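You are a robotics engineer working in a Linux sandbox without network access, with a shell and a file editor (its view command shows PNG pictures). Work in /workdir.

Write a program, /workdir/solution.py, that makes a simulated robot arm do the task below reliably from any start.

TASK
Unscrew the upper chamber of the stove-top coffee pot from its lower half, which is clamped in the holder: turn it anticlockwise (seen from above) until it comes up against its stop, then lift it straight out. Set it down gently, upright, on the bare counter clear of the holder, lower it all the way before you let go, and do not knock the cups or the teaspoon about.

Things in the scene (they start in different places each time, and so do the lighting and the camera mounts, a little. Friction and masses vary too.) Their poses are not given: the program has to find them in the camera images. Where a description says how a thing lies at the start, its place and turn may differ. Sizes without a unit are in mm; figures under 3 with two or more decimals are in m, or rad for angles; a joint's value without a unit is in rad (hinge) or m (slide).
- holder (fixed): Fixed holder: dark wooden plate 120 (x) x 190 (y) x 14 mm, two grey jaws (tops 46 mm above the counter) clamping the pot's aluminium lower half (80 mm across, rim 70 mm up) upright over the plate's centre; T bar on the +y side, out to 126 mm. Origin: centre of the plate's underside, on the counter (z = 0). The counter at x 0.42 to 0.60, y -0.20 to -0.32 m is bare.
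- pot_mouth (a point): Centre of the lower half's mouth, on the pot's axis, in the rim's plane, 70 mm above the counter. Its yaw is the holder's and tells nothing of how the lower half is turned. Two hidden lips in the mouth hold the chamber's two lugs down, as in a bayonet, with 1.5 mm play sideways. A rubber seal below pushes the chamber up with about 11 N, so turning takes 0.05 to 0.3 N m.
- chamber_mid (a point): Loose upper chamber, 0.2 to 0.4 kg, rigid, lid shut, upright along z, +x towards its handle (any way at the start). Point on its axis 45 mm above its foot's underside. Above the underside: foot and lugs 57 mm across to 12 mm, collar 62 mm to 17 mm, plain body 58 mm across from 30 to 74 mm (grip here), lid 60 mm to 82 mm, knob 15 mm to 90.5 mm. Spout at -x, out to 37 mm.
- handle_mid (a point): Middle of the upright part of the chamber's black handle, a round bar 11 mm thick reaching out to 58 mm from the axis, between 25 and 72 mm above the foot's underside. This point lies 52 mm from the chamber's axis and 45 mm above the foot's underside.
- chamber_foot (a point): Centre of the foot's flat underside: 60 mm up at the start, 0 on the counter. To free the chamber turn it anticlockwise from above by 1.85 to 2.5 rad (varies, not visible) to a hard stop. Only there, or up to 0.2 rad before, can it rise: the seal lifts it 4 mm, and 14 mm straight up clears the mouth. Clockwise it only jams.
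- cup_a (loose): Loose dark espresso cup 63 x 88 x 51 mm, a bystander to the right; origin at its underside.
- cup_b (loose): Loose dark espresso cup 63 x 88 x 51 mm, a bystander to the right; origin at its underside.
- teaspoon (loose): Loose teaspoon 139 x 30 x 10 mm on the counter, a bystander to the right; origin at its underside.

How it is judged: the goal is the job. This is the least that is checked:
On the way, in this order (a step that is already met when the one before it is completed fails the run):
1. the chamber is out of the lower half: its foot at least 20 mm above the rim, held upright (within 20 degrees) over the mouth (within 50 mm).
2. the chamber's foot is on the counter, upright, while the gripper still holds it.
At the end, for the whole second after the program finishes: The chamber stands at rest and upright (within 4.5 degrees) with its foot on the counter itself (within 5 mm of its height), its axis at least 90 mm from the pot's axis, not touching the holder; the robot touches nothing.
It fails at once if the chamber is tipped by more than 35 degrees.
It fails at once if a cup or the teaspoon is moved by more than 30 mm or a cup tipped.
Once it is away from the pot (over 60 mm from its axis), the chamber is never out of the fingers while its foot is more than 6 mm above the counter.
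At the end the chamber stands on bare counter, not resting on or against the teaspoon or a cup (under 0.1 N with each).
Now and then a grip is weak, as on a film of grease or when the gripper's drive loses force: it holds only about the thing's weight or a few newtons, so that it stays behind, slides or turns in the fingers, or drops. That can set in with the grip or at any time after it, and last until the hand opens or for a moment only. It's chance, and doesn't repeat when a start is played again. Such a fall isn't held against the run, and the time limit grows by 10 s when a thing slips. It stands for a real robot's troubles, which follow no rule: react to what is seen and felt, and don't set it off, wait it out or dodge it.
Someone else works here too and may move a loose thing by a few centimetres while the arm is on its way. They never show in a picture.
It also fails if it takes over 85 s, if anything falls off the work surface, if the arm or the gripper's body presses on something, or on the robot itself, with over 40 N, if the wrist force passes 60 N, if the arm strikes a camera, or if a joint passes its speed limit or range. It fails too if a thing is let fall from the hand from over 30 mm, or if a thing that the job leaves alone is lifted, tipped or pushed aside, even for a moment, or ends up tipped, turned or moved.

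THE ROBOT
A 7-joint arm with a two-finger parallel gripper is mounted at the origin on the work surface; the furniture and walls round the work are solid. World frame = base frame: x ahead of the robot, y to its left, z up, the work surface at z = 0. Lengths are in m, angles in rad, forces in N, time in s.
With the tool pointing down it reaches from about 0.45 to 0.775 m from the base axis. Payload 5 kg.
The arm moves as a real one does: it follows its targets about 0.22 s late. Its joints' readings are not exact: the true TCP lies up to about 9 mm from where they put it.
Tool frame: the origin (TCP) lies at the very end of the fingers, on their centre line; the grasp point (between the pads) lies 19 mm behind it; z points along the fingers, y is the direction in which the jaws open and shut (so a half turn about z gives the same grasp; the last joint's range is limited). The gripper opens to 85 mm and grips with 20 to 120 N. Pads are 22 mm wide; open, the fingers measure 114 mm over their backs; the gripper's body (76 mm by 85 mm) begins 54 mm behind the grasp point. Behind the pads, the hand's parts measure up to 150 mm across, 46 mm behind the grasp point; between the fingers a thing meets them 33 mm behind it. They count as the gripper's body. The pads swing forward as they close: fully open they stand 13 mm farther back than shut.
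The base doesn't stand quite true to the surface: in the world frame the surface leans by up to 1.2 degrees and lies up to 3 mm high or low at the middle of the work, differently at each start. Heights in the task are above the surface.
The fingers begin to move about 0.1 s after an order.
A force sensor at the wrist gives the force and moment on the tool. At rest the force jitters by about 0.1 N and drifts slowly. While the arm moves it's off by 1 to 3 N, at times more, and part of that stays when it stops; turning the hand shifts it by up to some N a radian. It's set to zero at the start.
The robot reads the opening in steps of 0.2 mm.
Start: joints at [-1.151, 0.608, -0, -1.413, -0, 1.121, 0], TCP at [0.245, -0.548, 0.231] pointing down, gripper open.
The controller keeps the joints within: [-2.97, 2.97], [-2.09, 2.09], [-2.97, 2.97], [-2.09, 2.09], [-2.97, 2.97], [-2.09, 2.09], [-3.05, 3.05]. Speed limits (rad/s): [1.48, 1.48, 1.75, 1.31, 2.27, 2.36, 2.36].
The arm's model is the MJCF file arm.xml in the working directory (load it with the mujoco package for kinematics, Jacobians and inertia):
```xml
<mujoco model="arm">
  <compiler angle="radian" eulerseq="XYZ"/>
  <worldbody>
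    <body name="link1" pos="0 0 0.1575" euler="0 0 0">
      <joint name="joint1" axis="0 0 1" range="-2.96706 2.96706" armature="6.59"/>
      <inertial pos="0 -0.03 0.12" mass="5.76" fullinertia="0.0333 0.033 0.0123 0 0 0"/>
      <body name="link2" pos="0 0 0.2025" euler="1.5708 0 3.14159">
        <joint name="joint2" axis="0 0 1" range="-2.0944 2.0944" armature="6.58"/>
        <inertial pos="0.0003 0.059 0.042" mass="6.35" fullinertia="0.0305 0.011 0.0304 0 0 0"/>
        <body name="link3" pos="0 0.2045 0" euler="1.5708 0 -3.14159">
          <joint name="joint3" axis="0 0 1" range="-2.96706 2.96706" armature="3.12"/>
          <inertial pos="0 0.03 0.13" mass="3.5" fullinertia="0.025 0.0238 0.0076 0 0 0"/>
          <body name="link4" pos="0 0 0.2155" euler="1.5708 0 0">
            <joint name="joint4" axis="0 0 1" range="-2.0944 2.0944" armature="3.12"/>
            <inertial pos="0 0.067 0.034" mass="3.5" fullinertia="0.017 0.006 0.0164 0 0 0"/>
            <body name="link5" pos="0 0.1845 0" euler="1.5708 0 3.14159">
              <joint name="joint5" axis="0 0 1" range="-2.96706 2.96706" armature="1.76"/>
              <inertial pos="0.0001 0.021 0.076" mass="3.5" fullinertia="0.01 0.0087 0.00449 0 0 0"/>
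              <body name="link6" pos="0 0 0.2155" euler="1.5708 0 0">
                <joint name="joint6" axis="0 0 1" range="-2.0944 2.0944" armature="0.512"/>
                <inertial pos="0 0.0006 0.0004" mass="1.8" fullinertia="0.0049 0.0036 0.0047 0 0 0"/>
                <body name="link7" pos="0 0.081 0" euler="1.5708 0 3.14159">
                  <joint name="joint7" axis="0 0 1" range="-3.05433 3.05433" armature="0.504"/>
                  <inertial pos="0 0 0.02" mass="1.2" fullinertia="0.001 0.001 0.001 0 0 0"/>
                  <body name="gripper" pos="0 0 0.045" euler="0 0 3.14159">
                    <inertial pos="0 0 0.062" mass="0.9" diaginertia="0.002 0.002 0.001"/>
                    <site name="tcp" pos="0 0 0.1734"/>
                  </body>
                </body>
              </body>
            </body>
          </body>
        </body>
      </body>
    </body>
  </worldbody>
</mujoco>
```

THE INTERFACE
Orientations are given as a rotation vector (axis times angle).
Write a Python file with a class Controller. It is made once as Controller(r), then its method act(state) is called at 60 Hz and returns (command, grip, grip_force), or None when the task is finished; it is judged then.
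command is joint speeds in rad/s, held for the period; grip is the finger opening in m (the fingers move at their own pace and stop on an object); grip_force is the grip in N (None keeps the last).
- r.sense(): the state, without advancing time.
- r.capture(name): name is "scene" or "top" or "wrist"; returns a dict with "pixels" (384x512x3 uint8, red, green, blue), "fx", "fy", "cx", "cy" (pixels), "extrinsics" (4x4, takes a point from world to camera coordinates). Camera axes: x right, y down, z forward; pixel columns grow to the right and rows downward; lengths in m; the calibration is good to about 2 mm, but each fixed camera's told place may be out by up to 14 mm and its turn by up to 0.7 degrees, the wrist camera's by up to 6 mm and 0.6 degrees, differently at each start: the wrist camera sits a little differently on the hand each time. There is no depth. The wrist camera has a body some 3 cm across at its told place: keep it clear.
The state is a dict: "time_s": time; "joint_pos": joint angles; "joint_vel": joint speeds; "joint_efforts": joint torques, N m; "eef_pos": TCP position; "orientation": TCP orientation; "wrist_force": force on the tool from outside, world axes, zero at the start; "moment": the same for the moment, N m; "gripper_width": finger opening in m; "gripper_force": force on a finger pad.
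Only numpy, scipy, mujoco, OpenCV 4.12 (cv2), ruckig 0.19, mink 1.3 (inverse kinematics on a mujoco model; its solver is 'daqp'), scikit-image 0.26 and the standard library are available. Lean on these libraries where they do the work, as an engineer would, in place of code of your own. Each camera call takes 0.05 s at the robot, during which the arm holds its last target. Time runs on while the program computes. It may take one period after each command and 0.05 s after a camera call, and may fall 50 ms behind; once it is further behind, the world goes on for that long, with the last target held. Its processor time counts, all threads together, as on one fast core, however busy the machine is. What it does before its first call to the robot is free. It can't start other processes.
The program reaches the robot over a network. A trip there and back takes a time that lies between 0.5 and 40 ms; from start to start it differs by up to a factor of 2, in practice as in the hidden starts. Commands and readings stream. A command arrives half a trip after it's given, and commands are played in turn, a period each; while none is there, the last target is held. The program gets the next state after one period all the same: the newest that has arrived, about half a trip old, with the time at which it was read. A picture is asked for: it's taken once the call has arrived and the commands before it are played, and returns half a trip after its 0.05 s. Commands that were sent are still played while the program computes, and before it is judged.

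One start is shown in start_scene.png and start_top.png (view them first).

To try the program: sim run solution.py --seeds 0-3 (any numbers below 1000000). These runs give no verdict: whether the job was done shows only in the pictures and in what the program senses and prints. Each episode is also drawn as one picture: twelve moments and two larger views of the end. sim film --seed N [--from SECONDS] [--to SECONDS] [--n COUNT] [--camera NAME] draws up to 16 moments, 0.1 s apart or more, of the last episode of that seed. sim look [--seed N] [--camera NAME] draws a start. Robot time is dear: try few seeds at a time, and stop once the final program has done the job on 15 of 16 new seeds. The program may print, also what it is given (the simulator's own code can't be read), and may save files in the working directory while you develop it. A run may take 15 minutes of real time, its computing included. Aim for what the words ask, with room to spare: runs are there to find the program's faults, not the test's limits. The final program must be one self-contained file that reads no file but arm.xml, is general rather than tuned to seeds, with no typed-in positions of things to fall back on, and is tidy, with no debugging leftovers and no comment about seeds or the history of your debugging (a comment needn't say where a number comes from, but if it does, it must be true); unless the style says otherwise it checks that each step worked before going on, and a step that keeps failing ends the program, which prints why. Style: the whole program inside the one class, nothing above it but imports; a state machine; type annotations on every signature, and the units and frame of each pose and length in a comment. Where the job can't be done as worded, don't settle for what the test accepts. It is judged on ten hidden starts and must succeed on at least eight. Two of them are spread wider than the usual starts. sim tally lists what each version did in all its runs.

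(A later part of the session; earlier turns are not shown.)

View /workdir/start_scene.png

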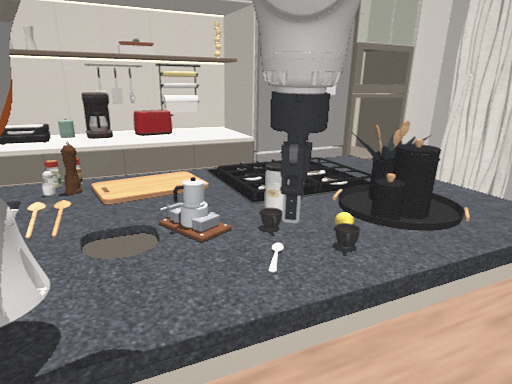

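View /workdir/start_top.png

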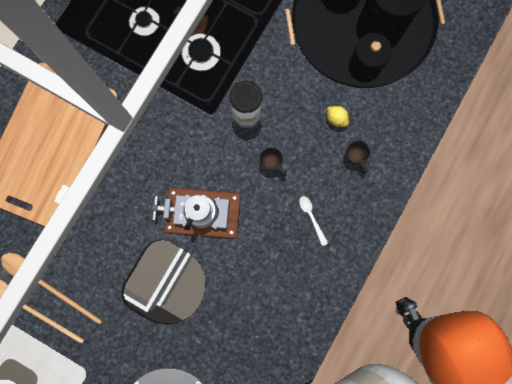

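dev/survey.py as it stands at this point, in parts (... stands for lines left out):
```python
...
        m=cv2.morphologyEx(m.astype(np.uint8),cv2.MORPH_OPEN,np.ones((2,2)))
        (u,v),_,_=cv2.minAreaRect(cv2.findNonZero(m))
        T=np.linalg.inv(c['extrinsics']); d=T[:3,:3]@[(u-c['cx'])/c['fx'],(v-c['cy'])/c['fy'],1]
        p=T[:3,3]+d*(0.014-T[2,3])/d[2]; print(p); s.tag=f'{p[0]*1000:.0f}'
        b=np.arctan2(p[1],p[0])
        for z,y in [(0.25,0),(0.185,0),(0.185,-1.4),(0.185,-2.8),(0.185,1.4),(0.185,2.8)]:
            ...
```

```bash
cd /workdir; cat > dev/exp.py <<'E'
exec(open('solution.py').read().replace('class Controller','class Vis'))
E
cat > dev/exp_body.py <<'E'
import pickle,time
class Controller(Vis):
    def __init__(s,r):
        Vis.__init__(s,r); s.r=r
        s.model=mujoco.MjModel.from_xml_path('arm.xml')
        s.cfg=mink.Configuration(s.model)
        s.task=mink.FrameTask('tcp','site',1.0,1.0)
        s.post=mink.PostureTask(s.model,cost=np.array([0,0,.05,0,0,0,0]))
        s.post.set_target(np.zeros(7))
        s.g=None; s.grip=0.085; s.log=[]; s.pics=[]; s.ph=''
    def act(s,st):
        s.st=st
        if s.g is None:
            s.q=np.array(st['joint_pos']); s.cfg.update(s.q)
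            R=Rotation.from_rotvec(st['orientation']).as_matrix()
            s.pose=np.r_[st['eef_pos'],np.arctan2(R[1,0],R[0,0])]
            s.g=s.main()
        try: next(s.g)
        except StopIteration:
            pickle.dump((s.pics,s.log),open(f'dev/exp_{s.tag}.pkl','wb')); return None
        R=Rotation.from_euler('z',s.pose[3]).as_matrix()@np.diag([1,-1,-1])
        s.task.set_target(mink.SE3.from_rotation_and_translation(mink.SO3.from_matrix(R),s.pose[:3]))
        v=mink.solve_ik(s.cfg,[s.task,s.post],s.DT,'daqp',damping=1e-6)
        v=v/max(1,np.abs(v).max()/1.9)
        s.cfg.integrate_inplace(v,s.DT)
        s.log.append((dict(st),s.pose.copy(),s.ph))
        return v,s.grip,60
    def move(s,goal,v=0.25,w=1.7,stop=None):
        o=Ruckig(4,s.DT); i=InputParameter(4); out=OutputParameter(4)
        i.current_position=list(s.pose); i.target_position=list(goal)
        i.max_velocity=[v]*3+[w]; i.max_acceleration=[.6]*3+[4]; i.max_jerk=[3]*3+[20]
        while True:
            res=o.update(i,out); s.pose=np.array(out.new_position); out.pass_to_input(i); yield
            if stop and stop(): return True
            if res!=Result.Working: return False
    def wait(s,t):
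        for _ in range(int(t*60)): yield
    def cap(s,n):
        c=s.r.capture(n); s.pics.append((n,c,dict(s.st))); return c
    def main(s):
        np.set_printoptions(precision=4,suppress=True,linewidth=160)
        c=s.cap('top')
        h=cv2.cvtColor(cv2.GaussianBlur(c['pixels'],(3,3),0),cv2.COLOR_RGB2HSV)
        m=(((h[...,0]<14)|(h[...,0]>175))&(h[...,1]>95)&(h[...,2]>45)&(h[...,2]<175))
        m[:110]=0; m[:,260:]=0; m[:,:60]=0
        m=cv2.morphologyEx(m.astype(np.uint8),cv2.MORPH_OPEN,np.ones((2,2)))
        (u,v),_,_=cv2.minAreaRect(cv2.findNonZero(m))
        T=np.linalg.inv(c['extrinsics']); d=T[:3,:3]@[(u-c['cx'])/c['fx'],(v-c['cy'])/c['fy'],1]
        p=T[:3,3]+d*(0.014-T[2,3])/d[2]; s.tag=f'{p[0]*1000:.0f}'
        b=np.arctan2(p[1],p[0]); p[2]=.145; S=[]
        for dx,dy,z,y in [(0,0,0.23,0),(0,.03,0.175,0),(0,-.03,0.175,0),(0,0,0.165,1.5),(0,0,0.165,-.5),(0,0,0.165,-2.5)]:
            yield from s.move([p[0]+dx,p[1]+dy,z,b+y]); yield from s.wait(.6); c=s.cap('wrist')
            px,pp,sc,_,_=s._find_knob(c,p,0.02 if S else 0.04); S.append((c,px))
            r=least_squares(s._residuals,np.r_[pp,s.mount],args=(S,0.145),x_scale=0.001); p=r.x[:3]; s.mount=r.x[3:]
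            print(r.x,sc)
        sc=s._find_handle([c for c,_ in S],p); ha=np.radians(2*sc.argmax()); print('handle',ha)
        tw=(ha-b+3.0)%(2*np.pi)-3.0
        if tw>0.3: tw-=np.pi
        s.grip=0; s.ph='touch'
        yield from s.move([p[0],p[1],p[2]+0.018,b+tw]); yield from s.wait(1)
        f0=s.st['wrist_force'].copy()
        yield from s.move([p[0],p[1],p[2]-.01,b+tw],v=0.005,stop=lambda:s.st['wrist_force'][2]-f0[2]>2)
        top=s.st['eef_pos'][2]; print('top',top,'top-knob',top-p[2]); yield from s.wait(.4)
        yield from s.move([p[0],p[1],top+.01,b+tw]); s.grip=0.085; yield from s.wait(.8)
        s.ph='down'; z=top-0.0905+0.038
        yield from s.move([p[0],p[1],z,b+tw],v=0.05); yield from s.wait(.5); s.cap('wrist')
        s.ph='close'; s.grip=0; yield from s.wait(1.5); s.cap('wrist'); s.cap('scene')
        s.ph='turn'; m0=s.st['moment'][2]
        bad=lambda:np.linalg.norm(s.st['wrist_force'])>35
        hit=yield from s.move([p[0],p[1],z,b+tw+2.7],w=0.4,stop=lambda:bad() or s.st['moment'][2]<-1.0)
        print('turned',hit,s.pose[3]-b-tw)
        s.ph='back'
        yield from s.move(s.pose-[0,0,0,0.14]); yield from s.wait(.6); s.cap('wrist')
        s.ph='lift'
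        hit=yield from s.move(s.pose+[0,0,0.04,0],v=0.015,stop=bad)
        if hit: return
        yield from s.wait(.6); s.cap('wrist'); s.ph='carry'
        yield from s.move([0.5,-0.25,s.pose[2],s.pose[3]-b-0.46],v=0.12)
        yield from s.move([0.5,-0.25,z-0.045,s.pose[3]],v=0.1); yield from s.wait(.6); s.cap('wrist'); s.ph='lower'
        f0=s.st['wrist_force'].copy()
        yield from s.move(s.pose-[0,0,0.03,0],v=0.005,stop=lambda:s.st['wrist_force'][2]-f0[2]>3)
        print('down',s.st['eef_pos'][2]-z); yield from s.wait(.6); s.grip=.085; s.ph='open'; yield from s.wait(1)
        yield from s.move(s.pose+[0,0,0.08,0],v=0.1); yield from s.wait(.6); s.cap('wrist')
E
sed 's/class Controller/class Vis/' solution.py > dev/exp.py; cat dev/exp_body.py >> dev/exp.py; sim run dev/exp.py --seeds 4-6
cat > dev/c.py <<'E'
import pickle,glob,sys,numpy as np
from show import mosaic
from scipy.spatial.transform import Rotation as Rot
np.set_printoptions(precision=2,suppress=True,linewidth=160)
ims=[]
for f in sorted(glob.glob('exp_*.pkl')):
    pics,log=pickle.load(open(f,'rb')); print(f)
    ims+=[p[1]['pixels'] for p in pics[6:]]
    while len(ims)%4: ims.append(ims[-1]*0)
    last=np.zeros(3);lm=0;k0=0
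    for k,(st,pose,ph) in enumerate(log):
        if not ph: continue
        F=st['wrist_force']
        if np.linalg.norm(F-last)>2 or abs(st['moment'][2]-lm)>.2 or k-k0>=50:
            R=Rot.from_rotvec(st['orientation']).as_matrix()
            print(f"{st['time_s']:.2f} {ph:6} z{st['eef_pos'][2]*1e3:.1f} e",(pose[:3]-st['eef_pos'])*1e3,f"yaw {pose[3]:.2f} {(pose[3]-np.arctan2(R[1,0],R[0,0])+3)%(2*np.pi)-3:.3f}",F,st['moment'],f"{st['gripper_width']*1e3:.1f} {st['gripper_force']:.0f}")
            last=F;lm=st['moment'][2];k0=k
mosaic(ims)
E
cd dev; python c.py
```

View /workdir/dev/m.png

```text
seed 4: ran (45.68 s)
  peaks (forces smoothed over 0.04 s; joint_speed as a share of its limit): {'wrist_N': 28.89, 'joint_speed': 0.72}
  printed:
    [ 0.5649 -0.035   0.145   0.      0.      0.      0.      0.      0.    ] 0.874504566192627
    [ 0.5649 -0.0348  0.1459 -0.      0.0001 -0.0003  0.0011  0.0009  0.0014] 1.0367698669433594
    [ 0.5648 -0.0344  0.1463 -0.      0.0001 -0.0004  0.0022  0.0022 -0.0021] 0.9990801811218262
    [ 0.5643 -0.0352  0.1463 -0.0007 -0.0002 -0.0006  0.0023  0.0018 -0.002 ] 1.0116510391235352
    [ 0.5644 -0.0352  0.1463 -0.0009 -0.0002 -0.0006  0.0025  0.0025 -0.002 ] 0.9986176490783691
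    [ 0.5644 -0.0352  0.1463 -0.0009 -0.0002 -0.0006  0.0025  0.0025 -0.0019] 0.9952404499053955
    handle 2.8623399732707004
    top 0.1584342163642824 top-knob 0.012096301482956123
    turned True 2.263431457505071
    down -0.057908647446239254
seed 5: ran (47.27 s)
  peaks (forces smoothed over 0.04 s; joint_speed as a share of its limit): {'wrist_N': 33.81, 'joint_speed': 0.72}
  printed:
    [ 0.6771 -0.0476  0.145   0.      0.      0.      0.      0.      0.    ] 1.1686930656433105
    [ 0.6771 -0.047   0.1482 -0.      0.0004 -0.0011  0.0043  0.0029  0.0046] 1.2543597221374512
    [ 0.6776 -0.0468  0.1486 -0.      0.0004 -0.0012  0.0032  0.0038  0.0054] 1.2821059226989746
    [ 0.6739 -0.0459  0.1485  0.0006 -0.0029 -0.0023  0.0046  0.004   0.0053] 1.2576730251312256
    [ 0.6739 -0.0459  0.1486  0.0003 -0.0028 -0.0023  0.0048  0.0051  0.0053] 1.2494497299194336
    [ 0.6739 -0.0459  0.1486  0.0004 -0.0028 -0.0023  0.0049  0.0052  0.0052] 1.1656107902526855
    handle 2.5132741228718345
    top 0.15914240737483076 top-knob 0.010531782491428388
    turned True 2.390098124171737
    down -0.06369612540593429
seed 6: ran (45.53 s)
  peaks (forces smoothed over 0.04 s; joint_speed as a share of its limit): {'wrist_N': 30.91, 'joint_speed': 0.72}
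  printed:
    [ 0.513  -0.0137  0.145   0.      0.      0.      0.      0.      0.    ] 1.2258529663085938
    [ 0.5157 -0.0146  0.1526 -0.      0.0008 -0.0026  0.0021 -0.0005  0.0018] 1.1108207702636719
    [ 0.5162 -0.0139  0.1537 -0.      0.001  -0.003   0.0019  0.0024 -0.0014] 1.1640090942382812
    [ 0.5169 -0.0129  0.1537  0.0009  0.0015 -0.0028  0.0017  0.0028 -0.0015] 1.472313404083252
    [ 0.517  -0.0129  0.1537  0.0008  0.0016 -0.0028  0.0018  0.0035 -0.0015] 1.384882926940918
    [ 0.517  -0.0129  0.1537  0.0008  0.0016 -0.0028  0.0018  0.0035 -0.0015] 1.4874732494354248
    handle 3.8048177693476384
    top 0.15954156729736593 top-knob 0.0058465268109868795
    turned True 2.076764790838404
    down -0.05960065248124883
seed 4 drawn, picture: /workdir/pics/film_7_4.png
seed 5 drawn, picture: /workdir/pics/film_7_5.png
seed 6 drawn, picture: /workdir/pics/film_7_6.png
3 run
exp_505.pkl
13.61 touch  z165.0 e [-0.02  0.01 -0.01] yaw -2.54 -0.000 [ 0.24 -0.53  0.08] [-0.   -0.02 -0.01] 84.9 0
14.51 touch  z171.6 e [-0.02 -0.    0.11] yaw -2.48 0.001 [ 0.14 -0.21  0.18] [ 0.   -0.02 -0.01] 0.0 0
15.34 touch  z171.6 e [-0.02 -0.   -0.8 ] yaw -2.48 0.000 [ 0.18 -0.46  0.27] [-0.   -0.02 -0.01] 0.0 0
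16.18 touch  z167.9 e [-0.01 -0.01 -1.2 ] yaw -2.48 0.000 [ 0.02 -0.5   0.28] [ 0.   -0.03 -0.01] 0.0 0
17.01 touch  z163.7 e [-0.   -0.02 -1.21] yaw -2.48 0.000 [ 0.02 -0.84 -0.01] [-0.   -0.02 -0.01] 0.0 0
17.84 touch  z159.5 e [-0.01 -0.01 -1.14] yaw -2.48 -0.000 [-0.27 -0.5   4.99] [-0.04  0.06 -0.01] 0.0 3
17.86 touch  z159.5 e [-0.04 -0.01 -1.09] yaw -2.48 -0.000 [ 0.15 -0.58  7.1 ] [-0.02  0.07 -0.01] 0.0 4
18.54 touch  z159.8 e [-0.09  0.02  7.24] yaw -2.48 0.000 [-0.14 -0.16 -0.61] [-0. -0. -0.] 0.0 0
19.38 touch  z169.5 e [-0.01 -0.01  0.02] yaw -2.48 -0.000 [ 0.3  -0.28 -0.02] [ 0.01 -0.02 -0.  ] 74.5 0
20.21 down   z153.8 e [ -0.03  -0.02 -11.93] yaw -2.48 -0.000 [ 0.13 -0.51  0.79] [-0.   -0.02 -0.  ] 84.9 0
21.04 down   z112.7 e [-0.02 -0.01 -5.67] yaw -2.48 0.000 [-0.11 -1.16 -0.39] [-0.   -0.03 -0.  ] 84.9 0
21.94 close  z107.0 e [ 0.01 -0.03  0.  ] yaw -2.48 -0.000 [-1.32  0.93  7.47] [ 0.29  0.26 -0.  ] 58.5 9
21.96 close  z107.1 e [ 0.04 -0.09 -0.04] yaw -2.48 -0.000 [-3.48  3.69  7.79] [ 0.76  0.66 -0.01] 57.2 62
21.98 close  z107.1 e [ 0.06 -0.13 -0.06] yaw -2.48 -0.000 [-1.88  1.95  7.87] [ 0.47  0.45 -0.01] 57.2 62
22.81 close  z107.2 e [ 0.06 -0.15 -0.12] yaw -2.48 -0.000 [-2.33  1.68  7.62] [ 0.48  0.59 -0.01] 57.2 62
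23.68 turn   z107.2 e [-0.06 -0.05 -0.16] yaw -2.36 0.083 [-1.11 -0.1   8.  ] [ 0.14  0.29 -0.09] 57.2 62
24.01 turn   z107.3 e [-0.24 -0.   -0.21] yaw -2.23 0.096 [0.98 0.53 7.13] [ 0.02 -0.02 -0.11] 57.2 62
24.84 turn   z107.3 e [-0.24 -0.   -0.22] yaw -1.89 0.097 [0.4  0.4  7.19] [ 0.06 -0.05 -0.1 ] 57.2 62
25.68 turn   z107.3 e [-0.24 -0.01 -0.22] yaw -1.56 0.097 [ 0.52 -0.1   7.46] [ 0.08 -0.02 -0.1 ] 57.2 62
26.51 turn   z107.3 e [-0.24 -0.01 -0.21] yaw -1.23 0.097 [0.03 0.37 7.53] [ 0.09  0.   -0.1 ] 57.2 62
27.34 turn   z107.3 e [-0.22  0.01 -0.22] yaw -0.89 0.097 [-0.22 -0.62  8.23] [ 0.08  0.02 -0.09] 57.2 62
27.43 turn   z107.3 e [-0.24 -0.02 -0.21] yaw -0.86 0.097 [-0.11  0.67  6.68] [ 0.09  0.04 -0.1 ] 57.2 62
28.26 turn   z107.2 e [-0.22 -0.02 -0.2 ] yaw -0.53 0.097 [0.11 0.92 7.25] [ 0.1   0.05 -0.11] 57.2 62
28.56 turn   z107.2 e [-0.24 -0.08 -0.2 ] yaw -0.41 0.097 [-0.12  1.98  7.58] [ 0.38  0.01 -0.54] 57.2 62
28.57 turn   z107.3 e [-0.24 -0.05 -0.21] yaw -0.40 0.097 [0.01 1.56 7.25] [ 0.42 -0.01 -0.83] 57.2 62
28.59 back   z107.3 e [-0.24 -0.07 -0.21] yaw -0.40 0.091 [0.26 1.48 7.31] [ 0.46 -0.03 -1.16] 57.2 62
28.61 back   z107.2 e [-0.24 -0.08 -0.2 ] yaw -0.40 0.084 [0.3  2.04 6.73] [ 0.53 -0.02 -1.54] 57.2 62
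28.62 back   z107.2 e [-0.24 -0.07 -0.2 ] yaw -0.40 0.077 [0.18 2.23 6.57] [ 0.6  -0.02 -1.95] 57.2 62
28.64 back   z107.2 e [-0.24 -0.08 -0.2 ] yaw -0.40 0.070 [-0.24  2.19  7.66] [ 0.39 -0.26 -2.25] 57.2 62
28.66 back   z107.3 e [-0.28 -0.06 -0.21] yaw -0.40 0.063 [0.2  2.08 6.68] [ 0.33 -0.37 -2.55] 57.2 62
28.69 back   z107.3 e [-0.32 -0.01 -0.22] yaw -0.41 0.047 [1.39 2.47 6.67] [ 0.56 -0.12 -2.95] 57.2 62
28.73 back   z107.3 e [-0.33  0.04 -0.24] yaw -0.41 0.031 [-0.98  3.86  7.51] [ 0.72  0.14 -3.27] 57.2 62
28.74 back   z107.3 e [-0.3   0.03 -0.23] yaw -0.42 0.022 [1.23 2.51 6.63] [ 0.46 -0.27 -3.44] 57.2 62
28.76 back   z107.3 e [-0.37  0.05 -0.24] yaw -0.42 0.013 [1.75 2.17 8.06] [ 0.43 -0.14 -2.98] 57.2 62
28.77 back   z107.3 e [-0.4   0.07 -0.26] yaw -0.43 0.004 [0.26 2.65 9.24] [ 0.51 -0.01 -3.2 ] 57.2 62
28.91 back   z107.3 e [-0.3   0.05 -0.3 ] yaw -0.49 -0.061 [-0.69  2.6  10.59] [ 0.49  0.05 -2.96] 57.2 62
28.93 back   z107.3 e [-0.31  0.04 -0.29] yaw -0.49 -0.067 [-0.95  2.52 10.51] [ 0.46  0.06 -2.72] 57.2 62
28.94 back   z107.3 e [-0.3   0.06 -0.29] yaw -0.50 -0.072 [-1.03  2.69 10.48] [ 0.42  0.06 -2.47] 57.2 62
28.96 back   z107.3 e [-0.29  0.03 -0.3 ] yaw -0.51 -0.076 [-0.92  2.4  10.26] [ 0.38  0.06 -2.16] 57.2 62
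28.98 back   z107.3 e [-0.3   0.05 -0.3 ] yaw -0.51 -0.079 [-0.81  1.87 10.73] [ 0.32  0.07 -1.84] 57.2 62
28.99 back   z107.3 e [-0.3   0.04 -0.29] yaw -0.52 -0.081 [-1.07  1.46 10.56] [ 0.23  0.05 -1.52] 57.2 63
29.01 back   z107.3 e [-0.29  0.03 -0.29] yaw -0.52 -0.082 [-0.71  1.1   9.96] [ 0.15 -0.04 -1.21] 57.2 63
29.02 back   z107.3 e [-0.31  0.03 -0.29] yaw -0.53 -0.082 [0.12 0.9  8.84] [ 0.08 -0.1  -0.92] 57.2 63
29.04 back   z107.3 e [-0.33  0.02 -0.28] yaw -0.53 -0.080 [-0.1   0.35  8.19] [ 0.01 -0.14 -0.67] 57.2 63
29.06 back   z107.3 e [-0.33  0.03 -0.28] yaw -0.54 -0.078 [0.95 0.46 7.79] [-0.04 -0.17 -0.45] 57.2 63
29.09 back   z107.3 e [-0.36  0.04 -0.27] yaw -0.54 -0.071 [0.36 0.04 7.84] [-0.1  -0.17 -0.15] 57.2 63
29.18 back   z107.3 e [-0.32  0.03 -0.24] yaw -0.54 -0.046 [ 1.04 -0.33  7.07] [-0.14 -0.13  0.07] 57.2 63
30.07 lift   z107.4 e [-0.25  0.04  1.86] yaw -0.54 -0.000 [ 0.28 -0.29  7.  ] [-0.14 -0.05  0.08] 57.2 63
30.36 lift   z110.2 e [-0.24  0.03  3.33] yaw -0.54 -0.000 [ 0.49 -0.57  4.93] [-0.15 -0.17  0.07] 57.2 63
30.48 lift   z111.8 e [-0.22  0.03  3.44] yaw -0.54 0.000 [ 0.23 -0.16 -2.95] [ 0.02 -0.08 -0.02] 57.2 64
31.31 lift   z124.0 e [ 0.09 -0.02  3.73] yaw -0.54 0.000 [-0.59  0.45 -3.4 ] [ 0.02  0.   -0.01] 57.2 64
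32.14 lift   z136.5 e [ 0.09 -0.01  3.72] yaw -0.54 0.000 [-0.19  0.36 -3.32] [ 0.01  0.01 -0.01] 57.2 64
32.98 lift   z146.7 e [ 0.09 -0.01  0.32] yaw -0.54 0.000 [-0.33  0.23 -3.28] [ 0.01 -0.   -0.02] 57.2 64
33.77 carry  z146.9 e [ -1.64 -21.85   0.11] yaw -0.61 -0.043 [ 0.57  2.32 -3.57] [ 0.08  0.   -0.01] 57.2 64
33.89 carry  z146.9 e [ -1.75 -26.36   0.12] yaw -0.63 -0.046 [ 0.77  0.91 -2.14] [ 0.05 -0.   -0.02] 57.2 64
34.09 carry  z146.9 e [ -1.88 -28.6    0.1 ] yaw -0.67 -0.047 [-0.48  0.03 -3.49] [ 0.02 -0.01  0.  ] 57.2 64
34.69 carry  z146.9 e [ -1.92 -29.06   0.11] yaw -0.78 -0.047 [ 0.55  2.19 -3.32] [ 0.02  0.   -0.01] 57.2 64
34.73 carry  z146.9 e [ -1.92 -29.08   0.1 ] yaw -0.79 -0.047 [-0.5   0.28 -3.24] [ 0.01 -0.   -0.01] 57.2 64
34.88 carry  z146.9 e [ -1.93 -29.08   0.11] yaw -0.82 -0.047 [-0.53  2.66 -3.31] [ 0.03 -0.01 -0.02] 57.2 64
34.91 carry  z146.9 e [ -1.93 -29.05   0.1 ] yaw -0.83 -0.047 [ 0.24  0.3  -2.7 ] [ 0.01  0.   -0.  ] 57.2 64
35.66 carry  z146.9 e [ -1.85 -13.99   0.12] yaw -0.96 -0.038 [-0.73 -0.34 -4.64] [-0.05 -0.01 -0.01] 57.2 64
36.06 carry  z145.2 e [ -0.06  -0.49 -13.29] yaw -0.96 -0.002 [-0.94  0.51 -2.61] [-0.   -0.   -0.02] 57.2 64
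36.83 carry  z79.7 e [ -0.01  -0.01 -16.86] yaw -0.96 -0.000 [-0.7   0.28 -4.75] [-0.    0.01  0.  ] 57.2 64
37.73 lower  z61.9 e [ 0.09 -0.05 -0.28] yaw -0.96 0.000 [-0.22  0.06 -3.5 ] [ 0.01 -0.01  0.  ] 57.2 64
38.56 lower  z58.6 e [ 0.09 -0.05 -1.1 ] yaw -0.96 -0.000 [-0.29  0.24 -3.74] [ 0.02  0.01 -0.  ] 57.2 64
39.39 lower  z54.4 e [ 0.1  -0.06 -1.1 ] yaw -0.96 0.000 [-0.4   0.23 -3.32] [ 0.01  0.   -0.  ] 57.2 64
40.23 lower  z50.3 e [ 0.1  -0.05 -1.1 ] yaw -0.96 0.000 [-0.32  0.09 -3.18] [ 0.01  0.01 -0.01] 57.2 64
40.79 lower  z47.4 e [ 0.09 -0.04 -1.03] yaw -0.96 0.000 [-0.35  0.63  0.88] [ 0.09  0.08 -0.  ] 57.2 65
40.81 lower  z47.4 e [ 0.05 -0.07 -0.97] yaw -0.96 -0.000 [-0.74  0.84  4.61] [ 0.08  0.28 -0.02] 57.2 65
40.83 lower  z47.4 e [ 0.04 -0.04 -0.95] yaw -0.96 0.000 [-1.37  1.18  7.25] [ 0.11  0.45 -0.03] 57.2 65
40.84 lower  z47.3 e [ 0.02 -0.03 -0.92] yaw -0.96 -0.000 [-1.85  1.37  9.92] [ 0.15  0.6  -0.04] 57.2 65
40.86 lower  z47.3 e [ 0.   -0.03 -0.9 ] yaw -0.96 0.000 [-2.25  1.84 12.39] [ 0.21  0.72 -0.04] 57.2 66
40.88 lower  z47.3 e [-0.02 -0.01 -0.87] yaw -0.96 -0.000 [-2.72  2.15 14.92] [ 0.24  0.85 -0.05] 57.2 66
40.89 lower  z47.3 e [-0.03  0.   -0.86] yaw -0.96 0.000 [-2.71  2.57 16.97] [ 0.28  0.9  -0.05] 57.2 66
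40.92 lower  z47.2 e [-0.09  0.01 -0.83] yaw -0.96 -0.000 [-3.48  2.64 20.16] [ 0.31  1.09 -0.05] 57.2 66
40.96 lower  z47.2 e [-0.12  0.04 -0.8 ] yaw -0.96 0.000 [-3.65  2.8  22.86] [ 0.34  1.2  -0.06] 57.2 67
40.99 lower  z47.2 e [-0.14  0.04 -0.76] yaw -0.96 -0.000 [-3.98  2.78 24.87] [ 0.35  1.29 -0.07] 57.2 67
41.06 lower  z47.2 e [-0.19  0.08 -0.75] yaw -0.96 0.000 [-4.45  3.03 27.12] [ 0.37  1.39 -0.06] 57.2 67
41.17 lower  z47.1 e [-0.24  0.11 -0.74] yaw -0.96 0.000 [-4.78  3.26 29.1 ] [ 0.39  1.47 -0.06] 57.2 67
41.52 open   z47.1 e [-0.28  0.12 -0.66] yaw -0.96 -0.000 [ 1.33 -0.42  0.95] [ 0.02 -0.08 -0.02] 58.5 6
41.56 open   z46.7 e [-0.17  0.1  -0.32] yaw -0.96 0.000 [-0.54  0.26 -0.09] [ 0.01  0.01 -0.01] 62.9 0
42.39 open   z46.4 e [ 0.   -0.02  0.01] yaw -0.96 -0.000 [-0.06  0.19  0.  ] [ 0.01 -0.   -0.  ] 84.9 0
43.23 open   z89.1 e [-0.09  0.04 24.02] yaw -0.96 0.000 [-0.71  0.49 -0.26] [ 0.01 -0.01 -0.01] 84.9 0
43.36 open   z102.3 e [-0.14  0.04 21.11] yaw -0.96 -0.000 [ 1.11 -0.03 -1.07] [ 0.01 -0.01 -0.01] 84.9 0
43.49 open   z114.4 e [-0.17  0.05 11.98] yaw -0.96 -0.000 [ 0.16 -0.52  0.71] [ 0.01 -0.01 -0.  ] 84.9 0
exp_545.pkl
13.54 touch  z165.0 e [0.02 0.   0.  ] yaw -2.56 -0.000 [0.19 0.59 0.06] [ 0.03 -0.01  0.  ] 84.9 0
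14.40 touch  z164.8 e [ 0.    0.01 -0.09] yaw -1.71 0.396 [ 1.41 -1.27  0.3 ] [ 0.01 -0.01  0.  ] 0.0 0
14.47 touch  z164.8 e [ 0.01  0.   -0.09] yaw -1.59 0.403 [-0.51 -2.13  1.89] [ 0.02 -0.01 -0.  ] 0.0 0
14.55 touch  z164.8 e [-0.    0.   -0.09] yaw -1.45 0.407 [-0.2   0.4   0.86] [ 0.02 -0.01 -0.  ] 0.0 0
14.70 touch  z164.7 e [ 0.    0.01 -0.08] yaw -1.20 0.410 [-1.43  0.44 -1.  ] [ 0.   -0.01  0.01] 0.0 0
14.77 touch  z164.7 e [ 0.01 -0.   -0.08] yaw -1.08 0.411 [ 0.74 -0.94 -0.46] [ 0.02 -0.01 -0.  ] 0.0 0
14.95 touch  z164.6 e [ 0.01  0.02 -0.08] yaw -0.77 0.411 [-0.58  0.39  0.24] [ 0.   -0.01  0.  ] 0.0 0
15.13 touch  z164.6 e [-0.01  0.02 -0.09] yaw -0.49 0.383 [ 0.79  1.33 -1.16] [ 0.01 -0.02  0.  ] 0.0 0
15.17 touch  z164.5 e [ 0.    0.01 -0.08] yaw -0.45 0.367 [ 0.25 -0.74 -1.03] [ 0.01 -0.01  0.01] 0.0 0
15.25 touch  z164.5 e [ 0.    0.   -0.09] yaw -0.37 0.315 [ 0.84 -1.09  1.11] [ 0.   -0.02 -0.  ] 0.0 0
15.33 touch  z164.5 e [ 0.    0.   -0.08] yaw -0.31 0.250 [ 1.95 -0.94 -1.01] [-0.01 -0.02 -0.  ] 0.0 0
15.42 touch  z164.5 e [ 0.    0.02 -0.09] yaw -0.29 0.177 [ 0.69 -0.54  0.84] [-0.   -0.02 -0.  ] 0.0 0
16.25 touch  z164.3 e [0.01 0.01 0.01] yaw -0.28 0.000 [ 0.06 -0.19  0.02] [-0.   -0.02  0.01] 0.0 0
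17.08 touch  z163.1 e [ 0.01  0.02 -1.17] yaw -0.28 0.000 [ 0.28 -0.07  0.03] [ 0.01 -0.02  0.02] 0.0 0
17.92 touch  z159.0 e [ 0.01  0.01 -1.2 ] yaw -0.28 0.000 [0.31 0.   0.05] [ 0.01 -0.03 -0.  ] 0.0 0
18.03 touch  z158.4 e [ 0.    0.02 -1.14] yaw -0.28 0.000 [-0.06 -0.2   4.28] [-0.03  0.05  0.01] 0.0 2
18.05 touch  z158.4 e [-0.02  0.03 -1.09] yaw -0.28 0.000 [-0.25 -0.26  6.58] [-0.02  0.11  0.  ] 0.0 3
18.72 touch  z158.4 e [-0.12  0.03  6.8 ] yaw -0.28 0.000 [-0.55 -0.09  3.61] [ 0.05  0.3  -0.01] 0.0 1
18.73 touch  z158.7 e [-0.08  0.02  7.21] yaw -0.28 0.000 [ 0.71 -0.23 -0.59] [ 0.   -0.03  0.  ] 0.0 0
19.57 touch  z168.4 e [0.01 0.01 0.02] yaw -0.28 0.000 [ 0.23 -0.13  0.05] [ 0.01 -0.03  0.  ] 74.5 0
20.40 down   z152.7 e [ -0.03   0.02 -11.93] yaw -0.28 0.000 [ 1.02 -0.24  0.07] [ 0.   -0.03  0.  ] 84.9 0
21.23 down   z111.6 e [-0.   -0.   -5.67] yaw -0.28 0.000 [ 0.16  0.05 -0.23] [-0.   -0.02  0.  ] 84.9 0
22.13 close  z105.9 e [-0.    0.01 -0.01] yaw -0.28 0.000 [-0.4   1.25  7.37] [ 0.38 -0.03  0.01] 58.5 9
22.97 close  z106.2 e [-0.11 -0.   -0.22] yaw -0.28 -0.000 [-0.99  0.47  8.12] [ 0.02  0.32 -0.  ] 57.2 62
23.93 turn   z106.2 e [-0.14  0.01 -0.23] yaw -0.14 0.089 [-0.67 -0.49  7.24] [-0.04  0.24 -0.08] 57.2 62
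24.77 turn   z106.2 e [-0.18  0.01 -0.25] yaw 0.20 0.097 [0.89 0.03 8.29] [-0.03  0.18 -0.07] 57.2 62
25.48 turn   z106.2 e [-0.16 -0.   -0.24] yaw 0.48 0.097 [-0.8   0.22  7.22] [ 0.    0.21 -0.07] 57.2 62
26.32 turn   z106.2 e [-0.13 -0.   -0.24] yaw 0.82 0.097 [-0.97  0.49  7.65] [ 0.06  0.27 -0.07] 57.2 62
27.15 turn   z106.1 e [-0.09 -0.02 -0.21] yaw 1.15 0.097 [-1.03  1.77  7.88] [ 0.1   0.35 -0.07] 57.2 62
27.98 turn   z106.2 e [-0.08 -0.04 -0.22] yaw 1.48 0.097 [-0.94  1.25  7.83] [ 0.1   0.43 -0.07] 57.2 62
28.82 turn   z106.1 e [-0.04 -0.01 -0.2 ] yaw 1.82 0.097 [-0.72  1.57  7.39] [ 0.04  0.49 -0.08] 57.2 62
< truncated lines 162-197 >
...7.58 -26.31   0.1 ] yaw 1.75 -0.047 [ 0.43  0.32 -2.31] [ 0.05 -0.03  0.  ] 57.2 64
34.78 carry  z145.8 e [ -7.91 -28.63   0.1 ] yaw 1.71 -0.048 [ 0.01  2.16 -3.51] [ 0.02 -0.04  0.02] 57.2 64
34.88 carry  z145.8 e [ -7.93 -28.81   0.09] yaw 1.69 -0.048 [ 0.78 -0.07 -3.04] [ 0.02 -0.03  0.  ] 57.2 64
35.68 carry  z145.8 e [ -7.97 -29.01   0.1 ] yaw 1.53 -0.048 [ 2.17  1.21 -3.73] [ 0.01 -0.04  0.01] 57.2 64
35.85 carry  z145.8 e [ -7.98 -28.9    0.1 ] yaw 1.50 -0.048 [ 0.76 -0.38 -2.98] [ 0.01 -0.03  0.01] 57.2 64
36.68 carry  z136.6 e [ -0.08  -0.09 -20.76] yaw 1.45 -0.000 [ 0.21  0.53 -2.45] [ 0.01 -0.03  0.01] 57.2 64
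37.05 carry  z103.2 e [ -0.02   0.02 -23.96] yaw 1.45 -0.000 [ 1.34  0.53 -4.15] [ 0.01 -0.03  0.01] 57.2 64
37.25 carry  z83.3 e [ -0.02   0.02 -20.14] yaw 1.45 0.000 [-0.21  0.29 -2.88] [ 0.01 -0.03  0.  ] 57.2 64
38.15 lower  z60.8 e [ 0.11 -0.02 -0.04] yaw 1.45 0.000 [ 0.56  0.09 -3.09] [-0.01 -0.03  0.01] 57.2 64
38.98 lower  z57.8 e [ 0.1  -0.03 -1.12] yaw 1.45 0.000 [ 0.53  0.17 -3.11] [ 0.01 -0.03  0.  ] 57.2 64
39.82 lower  z53.6 e [ 0.1  -0.03 -1.12] yaw 1.45 0.000 [ 0.52  0.47 -2.9 ] [ 0.   -0.03  0.01] 57.2 64
40.65 lower  z49.4 e [ 0.1  -0.04 -1.11] yaw 1.45 0.000 [ 0.84  0.44 -3.09] [ 0.01 -0.03  0.01] 57.2 64
40.93 lower  z48.0 e [ 0.09 -0.03 -1.05] yaw 1.45 0.000 [0.61 1.06 1.36] [ 0.17  0.06 -0.01] 57.2 65
40.95 lower  z48.0 e [ 0.06 -0.04 -1.  ] yaw 1.45 -0.000 [0.18 1.59 4.29] [ 0.25  0.18 -0.02] 57.2 65
40.97 lower  z47.9 e [ 0.06 -0.05 -0.95] yaw 1.45 0.000 [-0.12  2.07  6.72] [ 0.31  0.3  -0.02] 57.2 65
40.98 lower  z47.9 e [ 0.02 -0.06 -0.92] yaw 1.45 -0.000 [-0.34  2.26  9.16] [ 0.35  0.4  -0.04] 57.2 65
41.00 lower  z47.9 e [-0.02 -0.06 -0.9 ] yaw 1.45 -0.000 [-0.83  2.52 11.16] [ 0.4   0.48 -0.03] 57.2 65
41.02 lower  z47.8 e [-0.02 -0.06 -0.85] yaw 1.45 -0.000 [-0.98  2.84 13.42] [ 0.45  0.58 -0.04] 57.2 66
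41.05 lower  z47.8 e [-0.07 -0.05 -0.81] yaw 1.45 0.000 [-1.37  3.39 16.98] [ 0.52  0.75 -0.06] 57.2 66
41.08 lower  z47.8 e [-0.14 -0.05 -0.79] yaw 1.45 -0.000 [-1.92  3.65 19.74] [ 0.57  0.88 -0.05] 57.2 66
41.13 lower  z47.7 e [-0.19 -0.04 -0.75] yaw 1.45 -0.000 [-2.12  3.89 22.63] [ 0.63  1.01 -0.05] 57.2 66
41.18 lower  z47.7 e [-0.24 -0.05 -0.72] yaw 1.45 -0.000 [-2.41  4.   24.83] [ 0.66  1.11 -0.05] 57.2 66
41.30 lower  z47.7 e [-0.26 -0.01 -0.69] yaw 1.45 -0.000 [-2.78  4.37 27.02] [ 0.7   1.21 -0.07] 57.2 67
41.67 open   z47.6 e [-0.3   0.03 -0.63] yaw 1.45 -0.000 [1.03 0.63 1.52] [0.11 0.01 0.  ] 58.5 6
41.70 open   z47.3 e [-0.17  0.03 -0.3 ] yaw 1.45 -0.000 [ 0.27  0.43 -0.34] [ 0.02 -0.01  0.  ] 62.9 0
42.53 open   z47.0 e [ 0.    0.01 -0.01] yaw 1.45 0.000 [ 0.82  0.17 -0.12] [ 0.01 -0.04  0.01] 84.9 0
43.22 open   z75.0 e [-0.06  0.04 23.72] yaw 1.45 0.000 [-0.7  -0.78 -1.11] [ 0.01 -0.03  0.  ] 84.9 0
43.27 open   z79.8 e [-0.08  0.08 23.89] yaw 1.45 0.000 [ 1.25 -1.42 -1.2 ] [ 0.01 -0.04  0.01] 84.9 0
43.38 open   z91.3 e [-0.1   0.05 23.94] yaw 1.45 0.000 [ 0.28 -0.27  0.22] [ 0.01 -0.04  0.01] 84.9 0
43.78 open   z123.1 e [-0.1   0.07  3.83] yaw 1.45 0.000 [ 2.17  0.46 -0.11] [ 0.01 -0.03  0.02] 84.9 0
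exp_665.pkl
13.53 touch  z165.0 e [-0.   -0.01 -0.01] yaw -2.57 -0.000 [ 0.56 -0.43 -0.13] [-0.01 -0.03 -0.01] 84.9 0
14.44 touch  z165.6 e [-0.01  0.01  0.22] yaw -1.66 0.413 [ 1.61 -0.09  0.47] [-0.   -0.03 -0.01] 0.0 0
14.81 touch  z165.9 e [-0.    0.02  0.22] yaw -1.04 0.424 [-0.57 -1.48 -0.69] [ 0.01 -0.03 -0.01] 0.0 0
14.96 touch  z166.0 e [-0.01  0.02  0.24] yaw -0.82 0.389 [0.93 0.06 0.03] [ 0.   -0.01 -0.  ] 0.0 0
15.19 touch  z166.2 e [0.01 0.   0.24] yaw -0.64 0.216 [-1.56  0.    0.3 ] [-0. -0.  0.] 0.0 0
15.31 touch  z166.3 e [0.   0.   0.23] yaw -0.63 0.116 [ 0.07 -0.7  -0.94] [-0.01 -0.01  0.01] 0.0 0
16.14 touch  z166.6 e [-0.01  0.01 -0.01] yaw -0.63 0.000 [-0.11 -0.12  0.03] [-0.   -0.01  0.  ] 0.0 0
16.98 touch  z165.1 e [-0.01 -0.   -1.25] yaw -0.63 0.000 [ 0.08 -0.28  0.33] [-0.   -0.01  0.  ] 0.0 0
17.81 touch  z160.9 e [ 0.    0.01 -1.26] yaw -0.63 0.000 [-0.25 -0.2  -0.31] [-0.02 -0.02 -0.  ] 0.0 0
18.16 touch  z159.1 e [-0.   -0.01 -1.16] yaw -0.63 0.000 [-0.29 -0.26  2.6 ] [ 0.03 -0.    0.01] 0.0 1
18.18 touch  z159.1 e [-0.03  0.03 -1.13] yaw -0.63 0.000 [-0.44  0.12  4.73] [0.06 0.06 0.01] 0.0 2
18.23 touch  z159.0 e [-0.12 -0.01 -1.04] yaw -0.63 -0.000 [-0.55 -0.2   7.36] [0.03 0.08 0.01] 0.0 4
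18.84 touch  z159.1 e [-0.16  0.02  6.84] yaw -0.63 0.000 [-0.6   0.24  4.95] [0.12 0.21 0.  ] 0.0 2
18.86 touch  z159.3 e [-0.11 -0.02  7.27] yaw -0.63 0.000 [ 0.2   0.06 -0.44] [ 0.   -0.04  0.  ] 0.0 0
19.69 touch  z169.1 e [-0.01  0.01  0.02] yaw -0.63 0.000 [ 0.06 -0.26  0.04] [-0.   -0.03  0.  ] 73.3 0
20.52 down   z153.8 e [ -0.03   0.01 -12.36] yaw -0.63 0.000 [-0.01  0.08  0.55] [-0.01 -0.02 -0.  ] 84.9 0
20.71 down   z144.8 e [ -0.03   0.01 -12.49] yaw -0.63 0.000 [-0.3  -1.22 -1.02] [-0.02 -0.01  0.01] 84.9 0
20.86 down   z137.3 e [ -0.03   0.01 -12.49] yaw -0.63 0.000 [ 0.4  -0.12  0.59] [ 0.   -0.01 -0.01] 84.9 0
21.69 down   z107.0 e [ 0.02  0.   -0.34] yaw -0.63 0.000 [ 0.04 -0.25  0.02] [ 0.   -0.02 -0.  ] 84.9 0
22.27 close  z106.6 e [-0.    0.01 -0.  ] yaw -0.63 0.000 [0.87 1.75 2.31] [ 0.51 -0.34 -0.  ] 59.9 2
22.29 close  z106.7 e [-0.11 -0.08 -0.07] yaw -0.63 -0.000 [4.92 6.36 7.81] [ 1.5  -1.01 -0.02] 57.4 52
22.31 close  z106.8 e [-0.28 -0.21 -0.18] yaw -0.63 -0.000 [1.2  3.12 7.71] [ 0.63 -0.22 -0.01] 57.2 62
23.14 close  z107.0 e [-0.28 -0.23 -0.37] yaw -0.63 -0.000 [0.22 2.21 7.53] [ 0.62 -0.09 -0.02] 57.2 62
24.11 turn   z107.0 e [-0.27 -0.07 -0.36] yaw -0.48 0.093 [ 0.14 -0.3   7.59] [ 0.21 -0.05 -0.11] 57.2 62
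24.94 turn   z107.0 e [-0.3   0.07 -0.37] yaw -0.14 0.100 [ 0.55 -0.66  7.92] [-0.12 -0.13 -0.08] 57.2 62
25.77 turn   z107.0 e [-0.27  0.16 -0.36] yaw 0.19 0.100 [-0.4  -2.15  8.43] [-0.41 -0.07 -0.06] 57.2 62
26.43 turn   z107.0 e [-0.27  0.22 -0.35] yaw 0.45 0.100 [ 0.27 -2.41  6.06] [-0.53 -0.14 -0.07] 57.2 62
27.26 turn   z107.0 e [-0.27  0.24 -0.32] yaw 0.78 0.100 [-0.26 -2.88  5.98] [-0.58 -0.21 -0.07] 57.2 62
28.09 turn   z107.0 e [-0.32  0.23 -0.32] yaw 1.12 0.100 [ 0.11 -2.5   5.96] [-0.49 -0.37 -0.09] 57.2 62
28.93 turn   z107.0 e [-0.42  0.1  -0.38] yaw 1.45 0.100 [ 1.36 -2.06  5.68] [-0.15 -0.6  -0.1 ] 57.2 62
29.21 turn   z107.1 e [-0.49  0.06 -0.46] yaw 1.56 0.100 [ 2.57 -0.99  7.69] [-0.06 -0.68 -0.09] 57.2 63
29.59 turn   z107.1 e [-0.6   0.02 -0.48] yaw 1.72 0.100 [ 4.81 -0.91  7.74] [ 0.07 -1.26 -0.23] 57.2 63
29.62 turn   z107.2 e [-0.73  0.03 -0.53] yaw 1.73 0.100 [6.28 0.04 6.68] [ 0.16 -1.73 -0.32] 57.2 63
29.66 turn   z107.2 e [-0.9  -0.01 -0.55] yaw 1.74 0.100 [8.15 0.5  5.17] [ 0.29 -2.26 -0.38] 57.2 62
29.69 turn   z107.2 e [-1.07 -0.04 -0.6 ] yaw 1.76 0.100 [9.61 1.03 4.72] [ 0.38 -2.61 -0.62] 57.2 62
29.71 turn   z107.3 e [-1.14 -0.07 -0.63] yaw 1.76 0.100 [9.31 1.06 4.49] [ 0.41 -2.62 -0.92] 57.2 63
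29.73 back   z107.3 e [-1.16 -0.09 -0.63] yaw 1.76 0.094 [9.55 0.76 4.29] [ 0.47 -2.65 -1.28] 57.2 63
29.74 back   z107.3 e [-1.18 -0.07 -0.62] yaw 1.76 0.087 [9.45 1.66 4.15] [ 0.53 -2.69 -1.66] 57.2 63
29.76 back   z107.3 e [-1.2  -0.09 -0.64] yaw 1.76 0.081 [9.72 1.71 4.13] [ 0.61 -2.7  -2.06] 57.2 63
29.77 back   z107.3 e [-1.2  -0.08 -0.62] yaw 1.76 0.074 [9.51 2.03 3.95] [ 0.68 -2.7  -2.47] 57.2 63
29.81 back   z107.3 e [-1.17 -0.08 -0.62] yaw 1.76 0.058 [7.91 1.3  5.22] [ 0.47 -2.36 -2.71] 57.2 63
29.82 back   z107.3 e [-1.14 -0.03 -0.61] yaw 1.76 0.050 [8.33 0.59 5.21] [ 0.44 -2.38 -3.01] 57.2 63
29.86 back   z107.3 e [-1.1   0.03 -0.62] yaw 1.75 0.033 [ 8.58 -0.65  6.01] [ 0.16 -2.28 -3.34] 57.2 63
29.88 back   z107.3 e [-1.09  0.05 -0.62] yaw 1.75 0.024 [7.69 1.36 5.36] [ 0.65 -2.14 -3.41] 57.2 63
29.89 back   z107.3 e [-1.07  0.09 -0.61] yaw 1.74 0.015 [ 7.93 -3.51  7.68] [-0.3  -2.06 -2.98] 57.2 63
29.91 back   z107.3 e [-1.05  0.15 -0.63] yaw 1.74 0.005 [ 7.48 -1.01  7.87] [ 0.2  -1.99 -3.18] 57.2 63
29.93 back   z107.3 e [-1.03  0.17 -0.62] yaw 1.73 -0.004 [ 7.79 -3.06  8.7 ] [-0.57 -2.06 -3.04] 57.2 63
29.94 back   z107.3 e [-1.02  0.22 -0.63] yaw 1.72 -0.013 [ 6.86 -0.57  8.26] [ 0.34 -1.87 -3.01] 57.2 63
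29.96 back   z107.3 e [-1.03  0.24 -0.67] yaw 1.72 -0.023 [ 8.07 -2.63  8.12] [-0.27 -1.92 -2.98] 57.2 63
29.98 back   z107.3 e [-1.01  0.26 -0.66] yaw 1.71 -0.032 [ 7.43 -0.52  8.08] [ 0.15 -1.9  -3.21] 57.2 63
30.04 back   z107.3 e [-1.01  0.23 -0.69] yaw 1.68 -0.062 [ 7.19 -0.85  8.16] [ 0.1  -1.88 -2.97] 57.2 63
30.06 back   z107.3 e [-1.    0.22 -0.67] yaw 1.67 -0.068 [ 7.1  -0.94  8.36] [ 0.06 -1.87 -2.75] 57.2 63
30.07 back   z107.3 e [-0.99  0.23 -0.67] yaw 1.66 -0.073 [ 6.86 -0.75  8.41] [ 0.04 -1.86 -2.51] 57.2 63
30.09 back   z107.3 e [-1.    0.22 -0.68] yaw 1.66 -0.077 [ 6.99 -0.46  8.53] [-0.   -1.86 -2.24] 57.2 63
30.11 back   z107.3 e [-1.    0.21 -0.68] yaw 1.65 -0.080 [ 6.81 -0.57  8.55] [-0.03 -1.86 -1.96] 57.2 63
30.12 back   z107.3 e [-1.    0.21 -0.69] yaw 1.64 -0.083 [ 6.91 -0.84  8.  ] [-0.06 -1.85 -1.65] 57.2 63
30.14 back   z107.3 e [-0.99  0.22 -0.67] yaw 1.64 -0.084 [ 6.76 -1.45  8.13] [-0.12 -1.85 -1.34] 57.2 63
30.16 back   z107.3 e [-1.    0.19 -0.68] yaw 1.63 -0.084 [ 7.06 -1.82  8.13] [-0.14 -1.83 -1.03] 57.2 63
30.18 back   z107.3 e [-1.    0.19 -0.68] yaw 1.63 -0.083 [ 7.3  -1.95  8.3 ] [-0.19 -1.8  -0.76] 57.2 63
30.19 back   z107.3 e [-0.99  0.17 -0.67] yaw 1.63 -0.081 [ 6.51 -1.27  8.52] [-0.21 -1.78 -0.53] 57.2 63
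30.23 back   z107.3 e [-0.97  0.19 -0.68] yaw 1.62 -0.074 [ 6.14 -1.07  9.  ] [-0.22 -1.7  -0.26] 57.2 63
30.31 back   z107.3 e [-0.88  0.11 -0.62] yaw 1.62 -0.049 [ 5.23 -1.15  8.09] [-0.02 -1.43 -0.04] 57.2 63
30.39 back   z107.2 e [-0.71  0.04 -0.55] yaw 1.62 -0.027 [3.06 0.04 7.73] [ 0.09 -1.05  0.03] 57.2 63
31.30 lift   z107.6 e [-0.49 -0.03  2.47] yaw 1.62 -0.000 [ 2.57 -0.34  7.2 ] [ 0.19 -0.72  0.07] 57.2 63
31.47 lift   z109.4 e [-0.48 -0.03  3.15] yaw 1.62 -0.000 [ 2.61 -0.3   5.18] [ 0.17 -0.77  0.06] 57.2 63
31.63 lift   z111.7 e [-0.44 -0.03  3.38] yaw 1.62 -0.000 [ 2.49 -0.41 -0.09] [ 0.1  -0.58  0.03] 57.2 64
31.65 lift   z111.8 e [-0.34 -0.03  3.48] yaw 1.62 -0.000 [ 0.67 -1.07 -3.7 ] [-0.01 -0.15  0.02] 57.2 64
32.48 lift   z123.9 e [0.1  0.01 3.91] yaw 1.62 0.000 [ 0.47 -0.6  -3.18] [-0.02 -0.02  0.03] 57.2 65
33.32 lift   z136.4 e [ 0.1  -0.01  3.9 ] yaw 1.62 0.000 [ 0.49 -0.57 -3.34] [-0.02 -0.05  0.02] 57.2 65
34.15 lift   z146.3 e [0.09 0.01 0.32] yaw 1.62 0.000 [ 0.17 -0.47 -3.07] [-0.02 -0.04  0.01] 57.2 65
34.98 carry  z146.5 e [-21.43 -24.91   0.18] yaw 1.54 -0.048 [ 0.98  1.55 -3.63] [ 0.04 -0.07  0.03] 57.2 65
35.06 carry  z146.5 e [-23.38 -27.45   0.16] yaw 1.53 -0.050 [-0.55  0.33 -4.46] [ 0.01 -0.05  0.03] 57.2 65
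35.26 carry  z146.5 e [-24.96 -29.39   0.1 ] yaw 1.49 -0.051 [ 0.74 -1.67 -2.88] [-0.02 -0.02  0.02] 57.2 65
35.38 carry  z146.5 e [-25.16 -29.62   0.11] yaw 1.46 -0.051 [-0.93  0.62 -2.97] [-0.01 -0.04  0.03] 57.2 65
35.42 carry  z146.5 e [-25.19 -29.67   0.11] yaw 1.45 -0.051 [ 1.12  0.19 -2.71] [-0.02 -0.02  0.02] 57.2 65
35.49 carry  z146.5 e [-25.22 -29.7    0.11] yaw 1.44 -0.051 [ 1.34 -1.53 -4.22] [-0.01 -0.03  0.02] 57.2 65
35.58 carry  z146.5 e [-25.24 -29.7    0.1 ] yaw 1.42 -0.051 [-1.59 -1.2  -2.48] [-0.01 -0.02  0.01] 57.2 65
35.76 carry  z146.5 e [-25.23 -29.73   0.1 ] yaw 1.38 -0.051 [-0.38 -0.06 -3.9 ] [-0.02 -0.03  0.02] 57.2 65
35.84 carry  z146.5 e [-25.23 -29.74   0.09] yaw 1.37 -0.051 [ 1.02 -1.42 -2.53] [-0.02 -0.03  0.01] 57.2 65
35.88 carry  z146.5 e [-25.22 -29.73   0.11] yaw 1.36 -0.051 [ 0.08 -0.16 -3.87] [-0.01 -0.02  0.02] 57.2 65
35.96 carry  z146.6 e [-25.23 -29.72   0.08] yaw 1.34 -0.051 [ 1.1  -1.77 -3.24] [-0.02 -0.03  0.03] 57.2 65
36.02 carry  z146.5 e [-25.22 -29.73   0.09] yaw 1.33 -0.051 [ 1.26  1.01 -4.47] [-0.02 -0.03  0.03] 57.2 65
36.17 carry  z146.5 e [-25.21 -29.75   0.1 ] yaw 1.30 -0.051 [-0.07  0.37 -3.08] [-0.03 -0.02  0.02] 57.2 65
36.21 carry  z146.5 e [-25.2  -29.74   0.1 ] yaw 1.29 -0.051 [ 0.61 -1.47 -2.52] [-0.02 -0.03  0.02] 57.2 65
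36.58 carry  z146.5 e [-10.45 -10.99   0.1 ] yaw 1.23 -0.034 [-1.36 -1.18 -2.19] [-0.1   0.03  0.03] 57.2 65
37.06 carry  z140.1 e [ -0.17  -0.14 -20.19] yaw 1.23 -0.001 [ 0.2  -0.17 -3.06] [-0.04 -0.02  0.02] 57.2 65
37.26 carry  z124.0 e [ -0.04  -0.01 -24.09] yaw 1.23 -0.000 [-0.73 -1.19 -1.31] [-0.03 -0.    0.03] 57.2 65
37.36 carry  z114.5 e [ -0.04   0.02 -24.58] yaw 1.23 -0.000 [-0.5   0.01 -2.9 ] [-0.03 -0.01  0.02] 57.2 65
38.19 carry  z61.9 e [ 0.11 -0.03 -0.28] yaw 1.23 0.000 [-0.09 -0.66 -3.36] [-0.02 -0.01  0.03] 57.2 65
39.10 lower  z60.0 e [ 0.11 -0.04 -1.13] yaw 1.23 0.000 [ 0.06 -0.89 -3.2 ] [-0.03 -0.02  0.03] 57.2 65
39.93 lower  z55.9 e [ 0.07 -0.03 -1.17] yaw 1.23 0.000 [ 0.05 -0.73 -2.86] [-0.04 -0.01  0.03] 57.2 65
40.77 lower  z51.7 e [ 0.09 -0.04 -1.15] yaw 1.23 -0.000 [ 0.16 -0.67 -3.1 ] [-0.04 -0.01  0.03] 57.2 65
41.60 lower  z47.5 e [ 0.1  -0.05 -1.15] yaw 1.23 0.000 [ 0.   -0.76 -3.31] [-0.03 -0.02  0.03] 57.2 65
42.43 lower  z43.3 e [ 0.08 -0.05 -1.16] yaw 1.23 -0.000 [-0.14 -0.7  -3.68] [-0.04 -0.01  0.03] 57.2 65
42.50 lower  z43.0 e [ 0.09 -0.04 -1.15] yaw 1.23 0.000 [-0.62 -0.6  -1.48] [-0.04  0.05  0.03] 57.2 65
42.52 lower  z42.9 e [ 0.07 -0.04 -1.1 ] yaw 1.23 0.000 [-1.88 -0.65  3.24] [-0.01  0.28  0.03] 57.2 65
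42.53 lower  z42.9 e [ 0.09 -0.02 -1.04] yaw 1.23 0.000 [-2.78 -0.23  6.42] [0.05 0.46 0.04] 57.2 65
42.55 lower  z42.8 e [ 0.11 -0.   -1.  ] yaw 1.23 0.000 [-3.56  0.01  8.93] [0.1  0.55 0.04] 57.2 66
42.57 lower  z42.8 e [ 0.08  0.03 -0.99] yaw 1.23 0.000 [-3.39  0.02 11.01] [0.13 0.57 0.05] 57.2 66
42.58 lower  z42.8 e [ 0.06  0.03 -0.96] yaw 1.23 0.000 [-3.87  0.2  13.21] [0.17 0.67 0.04] 57.2 66
42.60 lower  z42.8 e [ 0.04  0.06 -0.93] yaw 1.23 0.000 [-4.49  0.45 15.61] [0.22 0.76 0.05] 57.2 66
42.62 lower  z42.8 e [ 0.02  0.08 -0.91] yaw 1.23 0.000 [-4.9   0.55 17.93] [0.26 0.86 0.04] 57.2 66
42.65 lower  z42.7 e [-0.04  0.08 -0.87] yaw 1.23 0.000 [-5.54  0.71 21.61] [0.33 1.01 0.04] 57.2 67
42.68 lower  z42.7 e [-0.05  0.13 -0.84] yaw 1.23 0.000 [-6.2   1.1  24.24] [0.39 1.12 0.05] 57.2 67
42.72 lower  z42.7 e [-0.06  0.14 -0.8 ] yaw 1.23 0.000 [-6.54  1.18 26.44] [0.42 1.19 0.05] 57.2 67
42.77 lower  z42.6 e [-0.13  0.17 -0.79] yaw 1.23 0.000 [-7.2   1.32 28.59] [0.47 1.28 0.05] 57.2 67
42.83 lower  z42.6 e [-0.14  0.16 -0.77] yaw 1.23 0.000 [-7.66  1.54 30.53] [0.51 1.35 0.05] 57.2 67
43.02 lower  z42.6 e [-0.16  0.2  -0.75] yaw 1.23 0.000 [-8.08  1.76 32.54] [0.56 1.48 0.05] 57.2 67
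43.25 open   z42.6 e [-0.15  0.2  -0.73] yaw 1.23 0.000 [-1.07 -1.25 10.4 ] [-0.17  0.18  0.01] 57.8 33
43.27 open   z42.4 e [-0.23  0.23 -0.6 ] yaw 1.23 0.000 [-1.09 -0.53 -0.75] [-0.04  0.07  0.03] 59.7 1
44.10 open   z41.8 e [-0.01  0.01 -0.  ] yaw 1.23 0.000 [-0.22 -0.58  0.03] [-0.04 -0.01  0.02] 84.9 0
44.93 open   z82.0 e [-0.1   0.07 24.86] yaw 1.23 0.000 [-0.36  0.17  0.09] [-0.02 -0.01  0.02] 84.9 0
45.77 open   z121.7 e [-0.02  0.02  0.11] yaw 1.23 0.000 [-0.01 -0.82 -0.03] [-0.05 -0.01  0.03] 84.9 0
```

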